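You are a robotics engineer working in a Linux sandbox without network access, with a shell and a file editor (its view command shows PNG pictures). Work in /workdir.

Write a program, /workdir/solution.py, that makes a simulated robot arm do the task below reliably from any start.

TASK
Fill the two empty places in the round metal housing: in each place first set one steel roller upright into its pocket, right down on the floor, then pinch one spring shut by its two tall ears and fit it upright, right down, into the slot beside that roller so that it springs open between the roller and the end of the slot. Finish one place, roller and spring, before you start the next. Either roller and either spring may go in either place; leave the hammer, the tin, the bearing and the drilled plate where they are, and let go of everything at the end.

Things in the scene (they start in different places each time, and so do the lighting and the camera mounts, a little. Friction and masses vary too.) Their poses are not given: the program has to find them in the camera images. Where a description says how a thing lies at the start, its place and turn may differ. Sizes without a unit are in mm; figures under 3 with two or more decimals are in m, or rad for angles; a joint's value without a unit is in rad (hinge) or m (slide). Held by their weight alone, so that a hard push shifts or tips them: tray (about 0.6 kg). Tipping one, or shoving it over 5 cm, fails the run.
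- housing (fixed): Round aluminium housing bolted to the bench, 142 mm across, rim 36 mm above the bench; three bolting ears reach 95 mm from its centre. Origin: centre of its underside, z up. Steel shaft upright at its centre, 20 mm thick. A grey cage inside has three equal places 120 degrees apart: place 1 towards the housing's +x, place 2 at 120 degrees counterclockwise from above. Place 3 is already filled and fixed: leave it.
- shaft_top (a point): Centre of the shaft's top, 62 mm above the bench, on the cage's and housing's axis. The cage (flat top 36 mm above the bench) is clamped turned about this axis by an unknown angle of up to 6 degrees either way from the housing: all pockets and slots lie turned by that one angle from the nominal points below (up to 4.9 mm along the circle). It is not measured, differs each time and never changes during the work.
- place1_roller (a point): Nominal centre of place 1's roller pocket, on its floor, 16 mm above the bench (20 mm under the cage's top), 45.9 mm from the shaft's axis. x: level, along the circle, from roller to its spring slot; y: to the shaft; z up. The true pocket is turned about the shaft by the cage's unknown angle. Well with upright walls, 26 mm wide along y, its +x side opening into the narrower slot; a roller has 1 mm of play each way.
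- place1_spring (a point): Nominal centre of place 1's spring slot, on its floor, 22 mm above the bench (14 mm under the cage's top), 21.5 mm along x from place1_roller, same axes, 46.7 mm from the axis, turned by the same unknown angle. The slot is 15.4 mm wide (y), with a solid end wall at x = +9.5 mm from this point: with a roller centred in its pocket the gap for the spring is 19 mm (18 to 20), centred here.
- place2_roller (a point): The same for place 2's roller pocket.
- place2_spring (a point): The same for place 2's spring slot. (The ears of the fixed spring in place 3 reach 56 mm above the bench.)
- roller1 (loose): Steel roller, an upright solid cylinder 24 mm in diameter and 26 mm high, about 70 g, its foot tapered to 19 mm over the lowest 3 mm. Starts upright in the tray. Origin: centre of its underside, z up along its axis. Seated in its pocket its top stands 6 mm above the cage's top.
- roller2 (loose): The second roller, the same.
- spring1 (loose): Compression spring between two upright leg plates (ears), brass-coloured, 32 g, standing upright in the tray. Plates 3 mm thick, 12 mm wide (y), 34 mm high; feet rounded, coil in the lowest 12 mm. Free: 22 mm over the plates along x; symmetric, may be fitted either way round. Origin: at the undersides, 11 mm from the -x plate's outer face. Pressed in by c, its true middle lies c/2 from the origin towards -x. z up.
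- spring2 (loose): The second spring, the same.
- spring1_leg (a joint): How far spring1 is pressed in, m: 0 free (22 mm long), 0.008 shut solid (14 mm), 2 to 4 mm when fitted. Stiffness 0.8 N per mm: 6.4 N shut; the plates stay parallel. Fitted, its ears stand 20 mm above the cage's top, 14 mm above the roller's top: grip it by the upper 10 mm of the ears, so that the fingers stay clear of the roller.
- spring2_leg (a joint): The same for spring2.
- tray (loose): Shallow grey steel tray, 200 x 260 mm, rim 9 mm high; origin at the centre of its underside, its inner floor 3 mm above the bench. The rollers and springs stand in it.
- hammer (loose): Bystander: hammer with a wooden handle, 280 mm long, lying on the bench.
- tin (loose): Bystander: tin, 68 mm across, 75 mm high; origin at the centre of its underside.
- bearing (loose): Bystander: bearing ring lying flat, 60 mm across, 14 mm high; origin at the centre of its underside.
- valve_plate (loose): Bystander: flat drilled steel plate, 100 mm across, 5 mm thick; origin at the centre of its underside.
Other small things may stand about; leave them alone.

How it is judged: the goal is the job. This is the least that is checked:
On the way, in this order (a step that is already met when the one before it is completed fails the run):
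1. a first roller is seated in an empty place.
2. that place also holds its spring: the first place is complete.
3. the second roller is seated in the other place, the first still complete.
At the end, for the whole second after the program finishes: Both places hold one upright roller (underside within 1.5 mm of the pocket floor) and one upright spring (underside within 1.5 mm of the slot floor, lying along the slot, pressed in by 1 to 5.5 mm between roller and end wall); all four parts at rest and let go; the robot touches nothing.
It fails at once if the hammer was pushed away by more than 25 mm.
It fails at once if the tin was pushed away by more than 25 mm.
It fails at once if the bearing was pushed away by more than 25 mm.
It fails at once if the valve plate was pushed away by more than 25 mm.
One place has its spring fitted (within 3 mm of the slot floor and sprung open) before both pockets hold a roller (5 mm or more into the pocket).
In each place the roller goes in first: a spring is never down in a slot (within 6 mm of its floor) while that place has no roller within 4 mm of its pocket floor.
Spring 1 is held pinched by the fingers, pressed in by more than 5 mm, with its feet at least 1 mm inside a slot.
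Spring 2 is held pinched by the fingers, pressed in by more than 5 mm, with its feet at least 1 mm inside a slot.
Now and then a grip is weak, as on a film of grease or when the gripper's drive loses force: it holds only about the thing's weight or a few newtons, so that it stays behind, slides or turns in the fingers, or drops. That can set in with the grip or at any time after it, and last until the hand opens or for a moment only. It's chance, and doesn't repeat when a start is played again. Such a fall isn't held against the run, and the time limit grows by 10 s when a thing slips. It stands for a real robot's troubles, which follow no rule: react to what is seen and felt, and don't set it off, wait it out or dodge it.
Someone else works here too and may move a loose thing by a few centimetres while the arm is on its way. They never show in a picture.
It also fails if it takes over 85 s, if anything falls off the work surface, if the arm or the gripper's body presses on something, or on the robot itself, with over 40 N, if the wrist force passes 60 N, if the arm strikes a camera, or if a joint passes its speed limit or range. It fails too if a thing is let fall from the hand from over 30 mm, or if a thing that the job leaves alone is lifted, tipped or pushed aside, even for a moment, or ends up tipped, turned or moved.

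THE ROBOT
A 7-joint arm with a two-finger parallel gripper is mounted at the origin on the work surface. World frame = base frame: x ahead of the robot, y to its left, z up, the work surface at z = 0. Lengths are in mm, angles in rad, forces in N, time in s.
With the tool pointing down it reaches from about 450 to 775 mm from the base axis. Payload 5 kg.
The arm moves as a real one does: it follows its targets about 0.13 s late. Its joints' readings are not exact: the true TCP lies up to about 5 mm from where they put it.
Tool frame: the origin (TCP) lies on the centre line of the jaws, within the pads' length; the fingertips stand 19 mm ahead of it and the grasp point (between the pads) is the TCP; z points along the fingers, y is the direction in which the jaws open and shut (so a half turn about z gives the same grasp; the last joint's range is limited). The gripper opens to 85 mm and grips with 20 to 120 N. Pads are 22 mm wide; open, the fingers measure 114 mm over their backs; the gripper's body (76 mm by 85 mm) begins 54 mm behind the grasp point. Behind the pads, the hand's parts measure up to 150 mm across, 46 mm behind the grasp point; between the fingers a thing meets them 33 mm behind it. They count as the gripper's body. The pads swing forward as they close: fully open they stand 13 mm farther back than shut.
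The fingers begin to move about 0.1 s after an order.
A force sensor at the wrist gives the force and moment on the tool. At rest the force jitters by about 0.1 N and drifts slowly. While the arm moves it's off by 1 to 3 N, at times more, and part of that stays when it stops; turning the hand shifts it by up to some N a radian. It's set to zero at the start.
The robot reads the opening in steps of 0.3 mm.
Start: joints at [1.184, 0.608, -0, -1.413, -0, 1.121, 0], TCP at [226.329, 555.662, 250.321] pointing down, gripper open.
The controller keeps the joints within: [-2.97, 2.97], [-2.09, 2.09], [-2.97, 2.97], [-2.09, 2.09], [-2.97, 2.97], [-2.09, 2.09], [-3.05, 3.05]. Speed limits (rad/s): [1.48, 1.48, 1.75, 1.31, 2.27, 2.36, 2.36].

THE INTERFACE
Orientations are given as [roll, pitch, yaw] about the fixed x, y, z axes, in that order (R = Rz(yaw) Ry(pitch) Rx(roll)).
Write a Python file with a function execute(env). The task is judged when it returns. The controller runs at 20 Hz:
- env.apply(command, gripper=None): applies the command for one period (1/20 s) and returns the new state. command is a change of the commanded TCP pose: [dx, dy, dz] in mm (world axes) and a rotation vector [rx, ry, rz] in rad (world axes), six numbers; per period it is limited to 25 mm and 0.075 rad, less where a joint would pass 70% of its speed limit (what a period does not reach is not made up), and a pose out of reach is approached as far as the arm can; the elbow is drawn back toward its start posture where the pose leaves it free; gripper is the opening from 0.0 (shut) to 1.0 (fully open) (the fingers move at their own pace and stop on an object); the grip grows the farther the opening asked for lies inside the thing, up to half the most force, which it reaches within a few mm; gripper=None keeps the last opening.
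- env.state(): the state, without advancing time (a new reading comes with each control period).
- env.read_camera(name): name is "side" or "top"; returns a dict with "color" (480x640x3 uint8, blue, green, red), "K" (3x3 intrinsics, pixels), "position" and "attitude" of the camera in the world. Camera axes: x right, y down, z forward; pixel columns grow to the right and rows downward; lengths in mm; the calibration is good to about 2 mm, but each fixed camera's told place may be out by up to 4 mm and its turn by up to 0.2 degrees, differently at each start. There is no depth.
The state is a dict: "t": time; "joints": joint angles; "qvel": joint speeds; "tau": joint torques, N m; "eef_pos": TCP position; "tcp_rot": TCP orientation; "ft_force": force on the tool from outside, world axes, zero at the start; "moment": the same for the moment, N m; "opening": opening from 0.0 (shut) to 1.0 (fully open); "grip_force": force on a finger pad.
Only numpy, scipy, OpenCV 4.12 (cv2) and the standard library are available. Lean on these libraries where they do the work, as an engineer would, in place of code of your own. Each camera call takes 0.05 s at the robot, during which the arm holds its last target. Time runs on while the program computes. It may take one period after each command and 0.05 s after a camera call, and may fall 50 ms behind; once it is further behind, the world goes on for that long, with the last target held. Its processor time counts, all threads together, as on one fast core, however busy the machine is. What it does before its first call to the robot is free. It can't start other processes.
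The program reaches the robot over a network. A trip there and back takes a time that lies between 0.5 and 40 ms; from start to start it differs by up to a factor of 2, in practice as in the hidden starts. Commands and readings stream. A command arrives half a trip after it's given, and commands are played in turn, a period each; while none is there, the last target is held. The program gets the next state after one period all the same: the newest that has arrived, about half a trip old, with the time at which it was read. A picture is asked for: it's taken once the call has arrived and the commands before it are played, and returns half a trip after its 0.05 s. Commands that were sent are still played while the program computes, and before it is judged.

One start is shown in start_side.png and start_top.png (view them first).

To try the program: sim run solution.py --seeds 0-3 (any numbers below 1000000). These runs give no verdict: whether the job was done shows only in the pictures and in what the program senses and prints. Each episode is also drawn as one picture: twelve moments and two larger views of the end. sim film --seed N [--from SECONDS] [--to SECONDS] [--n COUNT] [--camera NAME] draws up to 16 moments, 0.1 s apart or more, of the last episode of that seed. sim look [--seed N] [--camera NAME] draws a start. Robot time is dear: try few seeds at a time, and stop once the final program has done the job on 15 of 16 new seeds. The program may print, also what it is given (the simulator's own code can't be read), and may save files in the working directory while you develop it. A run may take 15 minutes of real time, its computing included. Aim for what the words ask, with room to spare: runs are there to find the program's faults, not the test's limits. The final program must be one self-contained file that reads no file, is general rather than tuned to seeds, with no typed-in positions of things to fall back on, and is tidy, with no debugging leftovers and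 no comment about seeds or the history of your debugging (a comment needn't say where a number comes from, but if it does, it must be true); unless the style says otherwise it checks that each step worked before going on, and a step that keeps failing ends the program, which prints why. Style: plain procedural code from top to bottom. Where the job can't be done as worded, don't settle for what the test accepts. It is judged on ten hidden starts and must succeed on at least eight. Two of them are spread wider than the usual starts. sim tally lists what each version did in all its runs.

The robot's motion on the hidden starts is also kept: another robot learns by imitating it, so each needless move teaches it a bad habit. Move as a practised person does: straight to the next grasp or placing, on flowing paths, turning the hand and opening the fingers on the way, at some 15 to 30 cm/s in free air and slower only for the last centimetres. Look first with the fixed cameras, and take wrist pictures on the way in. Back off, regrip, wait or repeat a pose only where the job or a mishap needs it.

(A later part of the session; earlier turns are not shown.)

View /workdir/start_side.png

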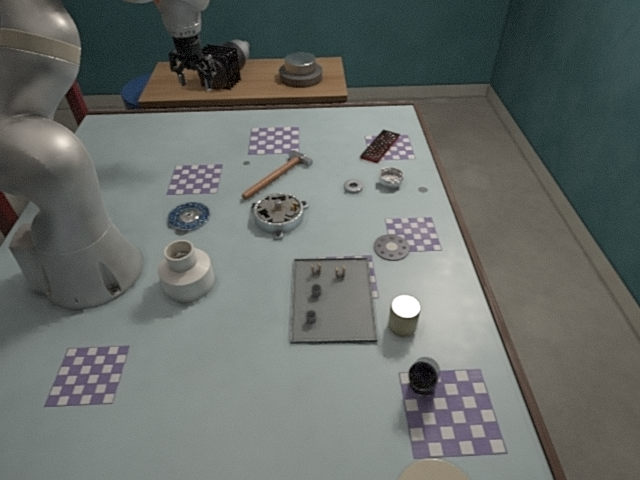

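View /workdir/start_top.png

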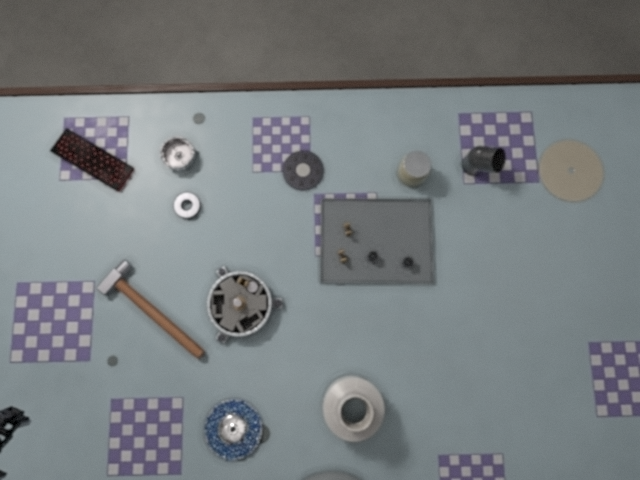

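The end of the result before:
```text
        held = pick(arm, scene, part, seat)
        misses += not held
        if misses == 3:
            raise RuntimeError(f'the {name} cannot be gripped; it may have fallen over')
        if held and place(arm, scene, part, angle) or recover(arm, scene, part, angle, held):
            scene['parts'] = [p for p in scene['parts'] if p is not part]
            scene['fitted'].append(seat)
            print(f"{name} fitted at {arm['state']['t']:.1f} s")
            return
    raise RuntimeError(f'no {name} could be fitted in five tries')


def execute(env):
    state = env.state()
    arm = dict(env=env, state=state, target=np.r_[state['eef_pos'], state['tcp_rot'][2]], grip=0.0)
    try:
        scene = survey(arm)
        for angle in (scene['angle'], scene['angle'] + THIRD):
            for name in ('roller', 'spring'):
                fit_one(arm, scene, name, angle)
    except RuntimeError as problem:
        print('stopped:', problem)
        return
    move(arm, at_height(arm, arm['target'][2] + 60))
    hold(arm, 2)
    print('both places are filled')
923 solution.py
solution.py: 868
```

```bash
cd /workdir && sim run solution.py --seeds 106-110 2>&1 | tail -60
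```

```text
seed 106: ran (39.79 s, 0.38 s of it while the program computed)
  peaks (forces smoothed over 0.04 s; joint_speed as a share of its limit): {'wrist_N': 14.19, 'joint_speed': 0.49}
  printed:
    roller fitted at 10.7 s
    spring fitted at 20.1 s
    roller fitted at 28.9 s
    spring fitted at 37.7 s
    both places are filled
seed 107: ran (43.66 s, 0.33 s of it while the program computed)
  peaks (forces smoothed over 0.04 s; joint_speed as a share of its limit): {'wrist_N': 21.68, 'joint_speed': 0.35}
  printed:
    roller fitted at 12.1 s
    spring fitted at 22.1 s
    roller fitted at 31.4 s
    spring fitted at 41.6 s
    both places are filled
seed 108: ran (40.72 s, 0.39 s of it while the program computed)
  peaks (forces smoothed over 0.04 s; joint_speed as a share of its limit): {'wrist_N': 13.6, 'joint_speed': 0.32}
  printed:
    roller fitted at 11.3 s
    spring fitted at 20.7 s
    roller fitted at 29.5 s
    spring fitted at 38.7 s
    both places are filled
seed 109: ran (46.13 s, 0.4 s of it while the program computed)
  peaks (forces smoothed over 0.04 s; joint_speed as a share of its limit): {'wrist_N': 12.93, 'joint_speed': 0.35}
  printed:
    roller fitted at 11.8 s
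    spring fitted at 21.8 s
    roller fitted at 32.8 s
    spring fitted at 44.1 s
    both places are filled
seed 110: ran (46.88 s, 0.37 s of it while the program computed)
  peaks (forces smoothed over 0.04 s; joint_speed as a share of its limit): {'wrist_N': 14.7, 'joint_speed': 0.42}
  printed:
    roller fitted at 10.7 s
    spring fitted at 19.8 s
    the grip on the roller gave way
    roller fitted at 35.4 s
    spring fitted at 44.8 s
    both places are filled
seed 106 drawn, picture: /workdir/pics/film_44_106.png
seed 107 drawn, picture: /workdir/pics/film_44_107.png
seed 108 drawn, picture: /workdir/pics/film_44_108.png
seed 109 drawn, picture: /workdir/pics/film_44_109.png
seed 110 drawn, picture: /workdir/pics/film_44_110.png
5 run
```

```bash
cd /workdir && sim run solution.py --seeds 111-115 2>&1 | tail -70
```

```text
seed 111: ran (45.79 s, 0.42 s of it while the program computed)
  peaks (forces smoothed over 0.04 s; joint_speed as a share of its limit): {'wrist_N': 18.23, 'joint_speed': 0.4}
  printed:
    roller fitted at 12.9 s
    spring fitted at 22.7 s
    roller fitted at 32.7 s
    spring fitted at 43.7 s
    both places are filled
seed 112: ran (39.26 s, 0.39 s of it while the program computed)
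  peaks (forces smoothed over 0.04 s; joint_speed as a share of its limit): {'wrist_N': 27.14, 'joint_speed': 0.48}
  printed:
    roller fitted at 10.4 s
    the spring has landed beside its place; feeling for it
    the spring has landed beside its place; feeling for it
    spring fitted at 21.8 s
    roller fitted at 29.4 s
    spring fitted at 37.2 s
    both places are filled
seed 113: ran (37.83 s, 0.34 s of it while the program computed)
  peaks (forces smoothed over 0.04 s; joint_speed as a share of its limit): {'wrist_N': 17.77, 'joint_speed': 0.48}
  printed:
    roller fitted at 11.1 s
    spring fitted at 19.4 s
    roller fitted at 26.8 s
    spring fitted at 35.8 s
    both places are filled
seed 114: ran (46.13 s, 0.37 s of it while the program computed)
  peaks (forces smoothed over 0.04 s; joint_speed as a share of its limit): {'wrist_N': 11.45, 'joint_speed': 0.32}
  printed:
    the grip on the roller gave way
    roller fitted at 15.9 s
    spring fitted at 25.2 s
    roller fitted at 34.3 s
    spring fitted at 44.1 s
    both places are filled
seed 115: ran (40.54 s, 0.4 s of it while the program computed)
  peaks (forces smoothed over 0.04 s; joint_speed as a share of its limit): {'wrist_N': 14.35, 'joint_speed': 0.42}
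  printed:
    roller fitted at 11.1 s
    spring fitted at 20.7 s
    roller fitted at 29.7 s
    spring fitted at 38.5 s
    both places are filled
seed 111 drawn, picture: /workdir/pics/film_49_111.png
seed 112 drawn, picture: /workdir/pics/film_49_112.png
seed 113 drawn, picture: /workdir/pics/film_49_113.png
seed 114 drawn, picture: /workdir/pics/film_49_114.png
seed 115 drawn, picture: /workdir/pics/film_49_115.png
5 run
```

```bash
cd /workdir && cat > mont.py <<'E'
import cv2,numpy as np,glob
t=[]
for s in range(100,116):
    f=[g for g in glob.glob(f'pics/film_*_{s}.png') if g.split('_')[1] in('37','44','49')][0]
    im=cv2.imread(f)[675:,600:]
    c=im[90:390,100:500].copy(); cv2.putText(c,str(s),(5,20),0,.7,(0,255,255),2); t.append(c)
cv2.imwrite('pics/ends.png',np.vstack([np.hstack(t[i:i+4]) for i in range(0,16,4)]))
E
python3 mont.py; sim tally | tail -3
```

View /workdir/pics/ends.png

```text
version 11, dev.py: 1 runs, on seeds 17; peak wrist force 24 N, highest fall 4 mm, largest shift of a thing to be left alone 0 mm
version 12, solution.py as it stands: 16 runs, on seeds 100-115; peak wrist force 27 N, highest fall 0 mm, largest shift of a thing to be left alone 0 mm
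version 13, dev.py: 2 runs, on seeds 100-101; peak wrist force 20 N, highest fall 0 mm, largest shift of a thing to be left alone 0 mm
```

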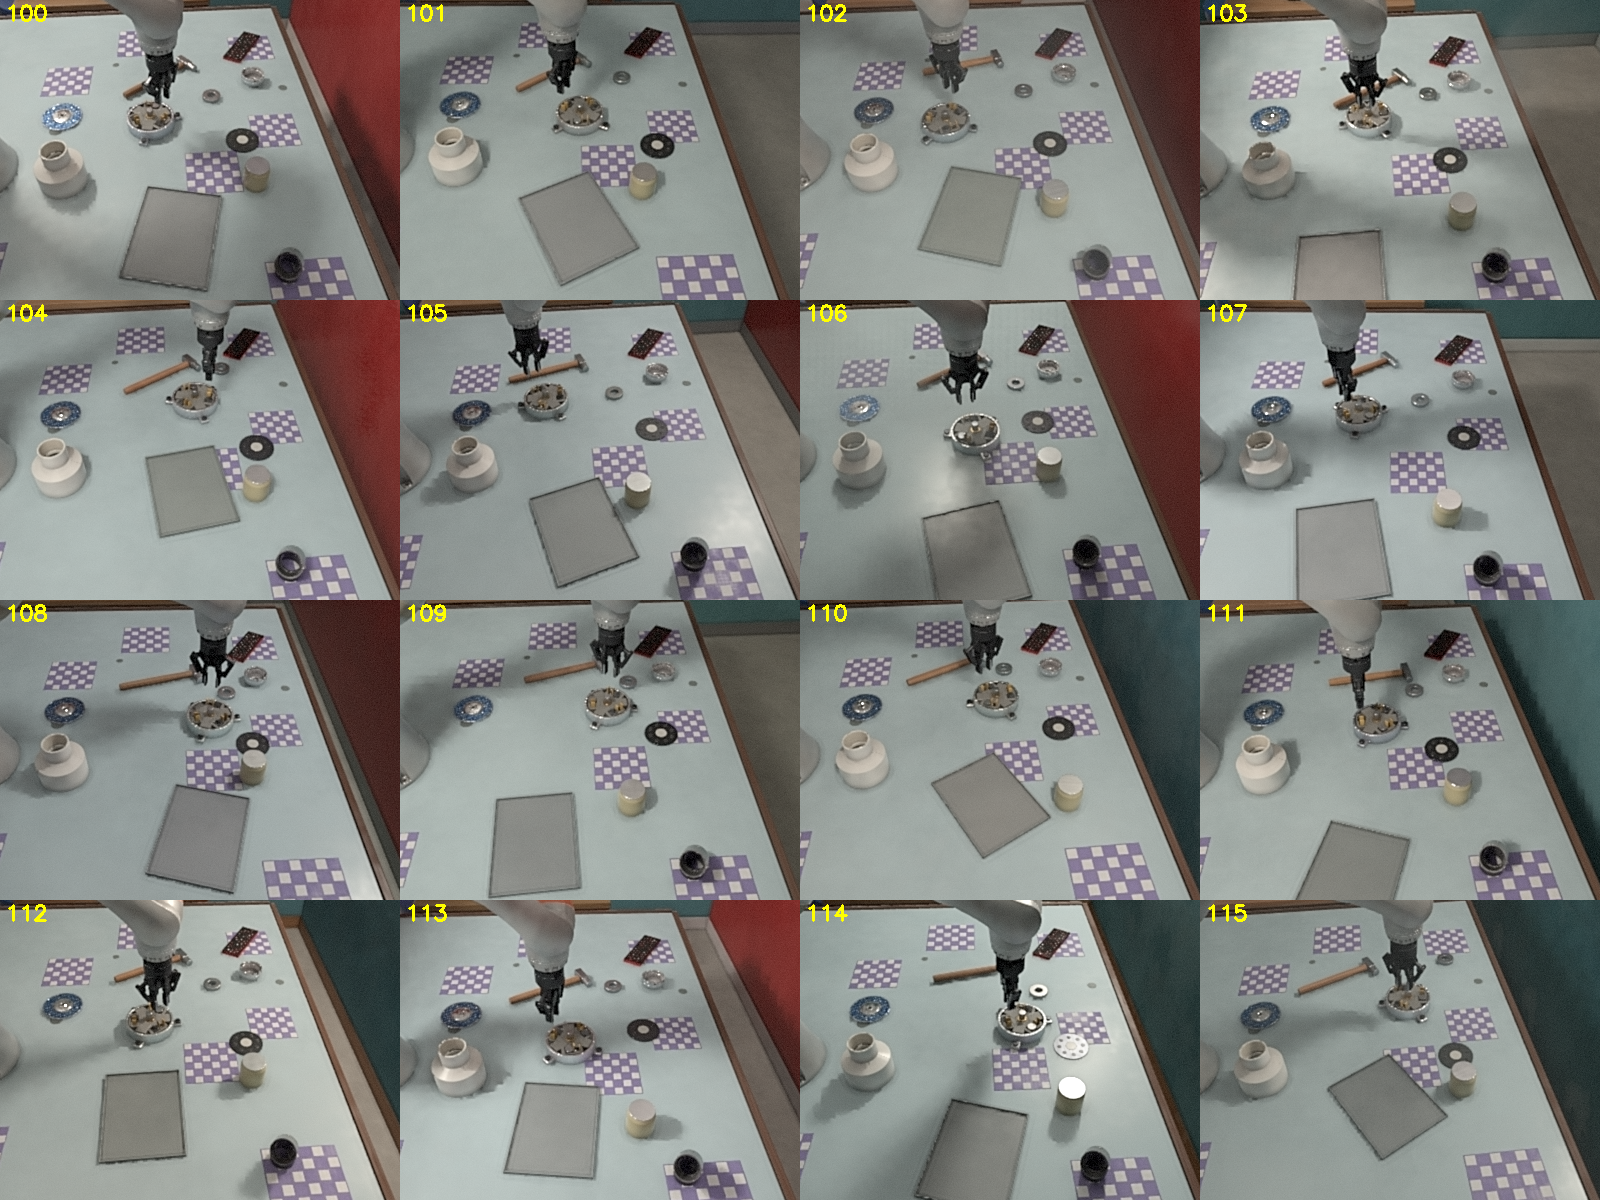

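```bash
cd /workdir && cat > mont2.py <<'E'
import cv2,numpy as np
im=cv2.imread('pics/ends.png')
P=[(150,118),(578,113),(946,120),(1368,118),(195,399),(546,399),(976,432),(1358,412),(210,717),(609,705),(996,697),(1376,721),(150,1023),(570,1041),(1021,1023),(1409,1000)]
t=[]
for s,(x,y) in enumerate(P):
    c=cv2.resize(im[y-28:y+26,x-33:x+33],None,fx=6,fy=6,interpolation=cv2.INTER_CUBIC)
    cv2.putText(c,str(100+s),(5,20),0,.7,(0,255,255),2); t.append(c)
cv2.imwrite('pics/ends2.png',np.vstack([np.hstack(t[i:i+4]) for i in range(0,16,4)]))
E
python3 mont2.py
```

View /workdir/pics/ends2.png

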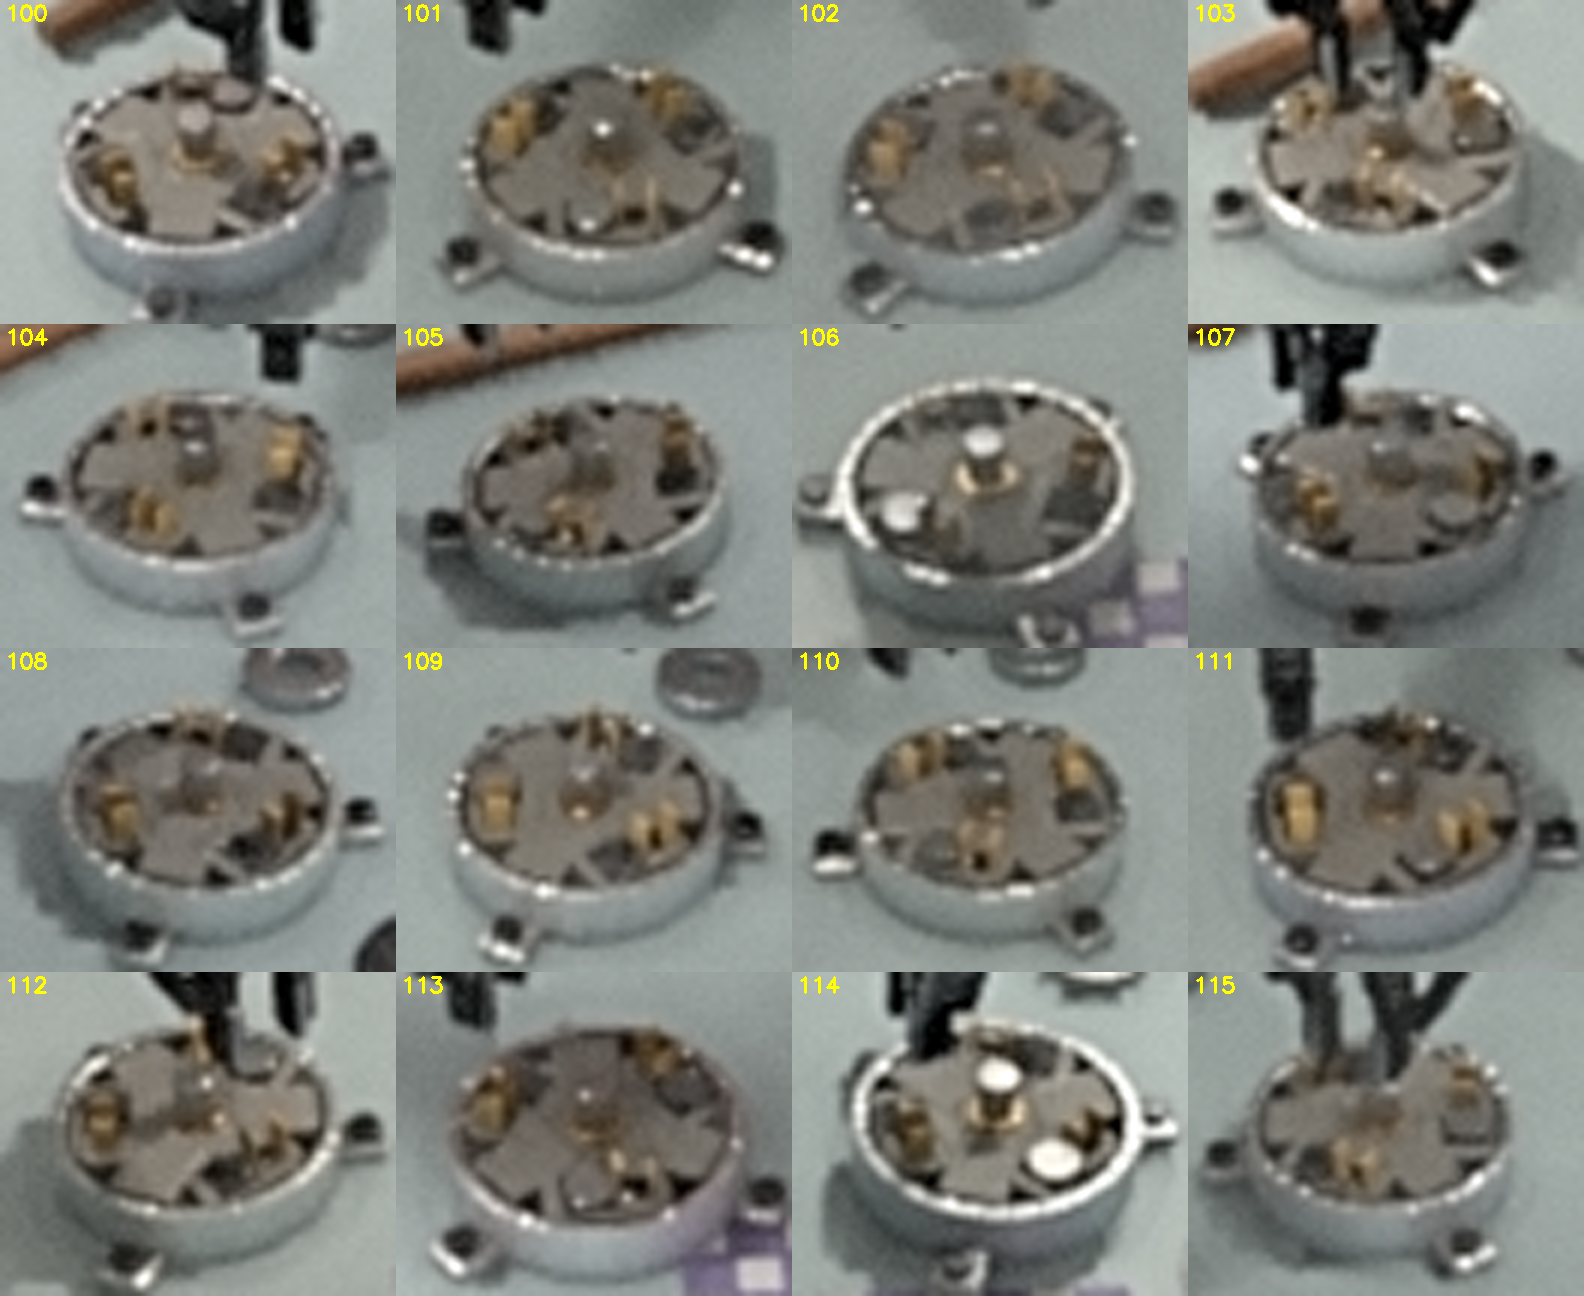

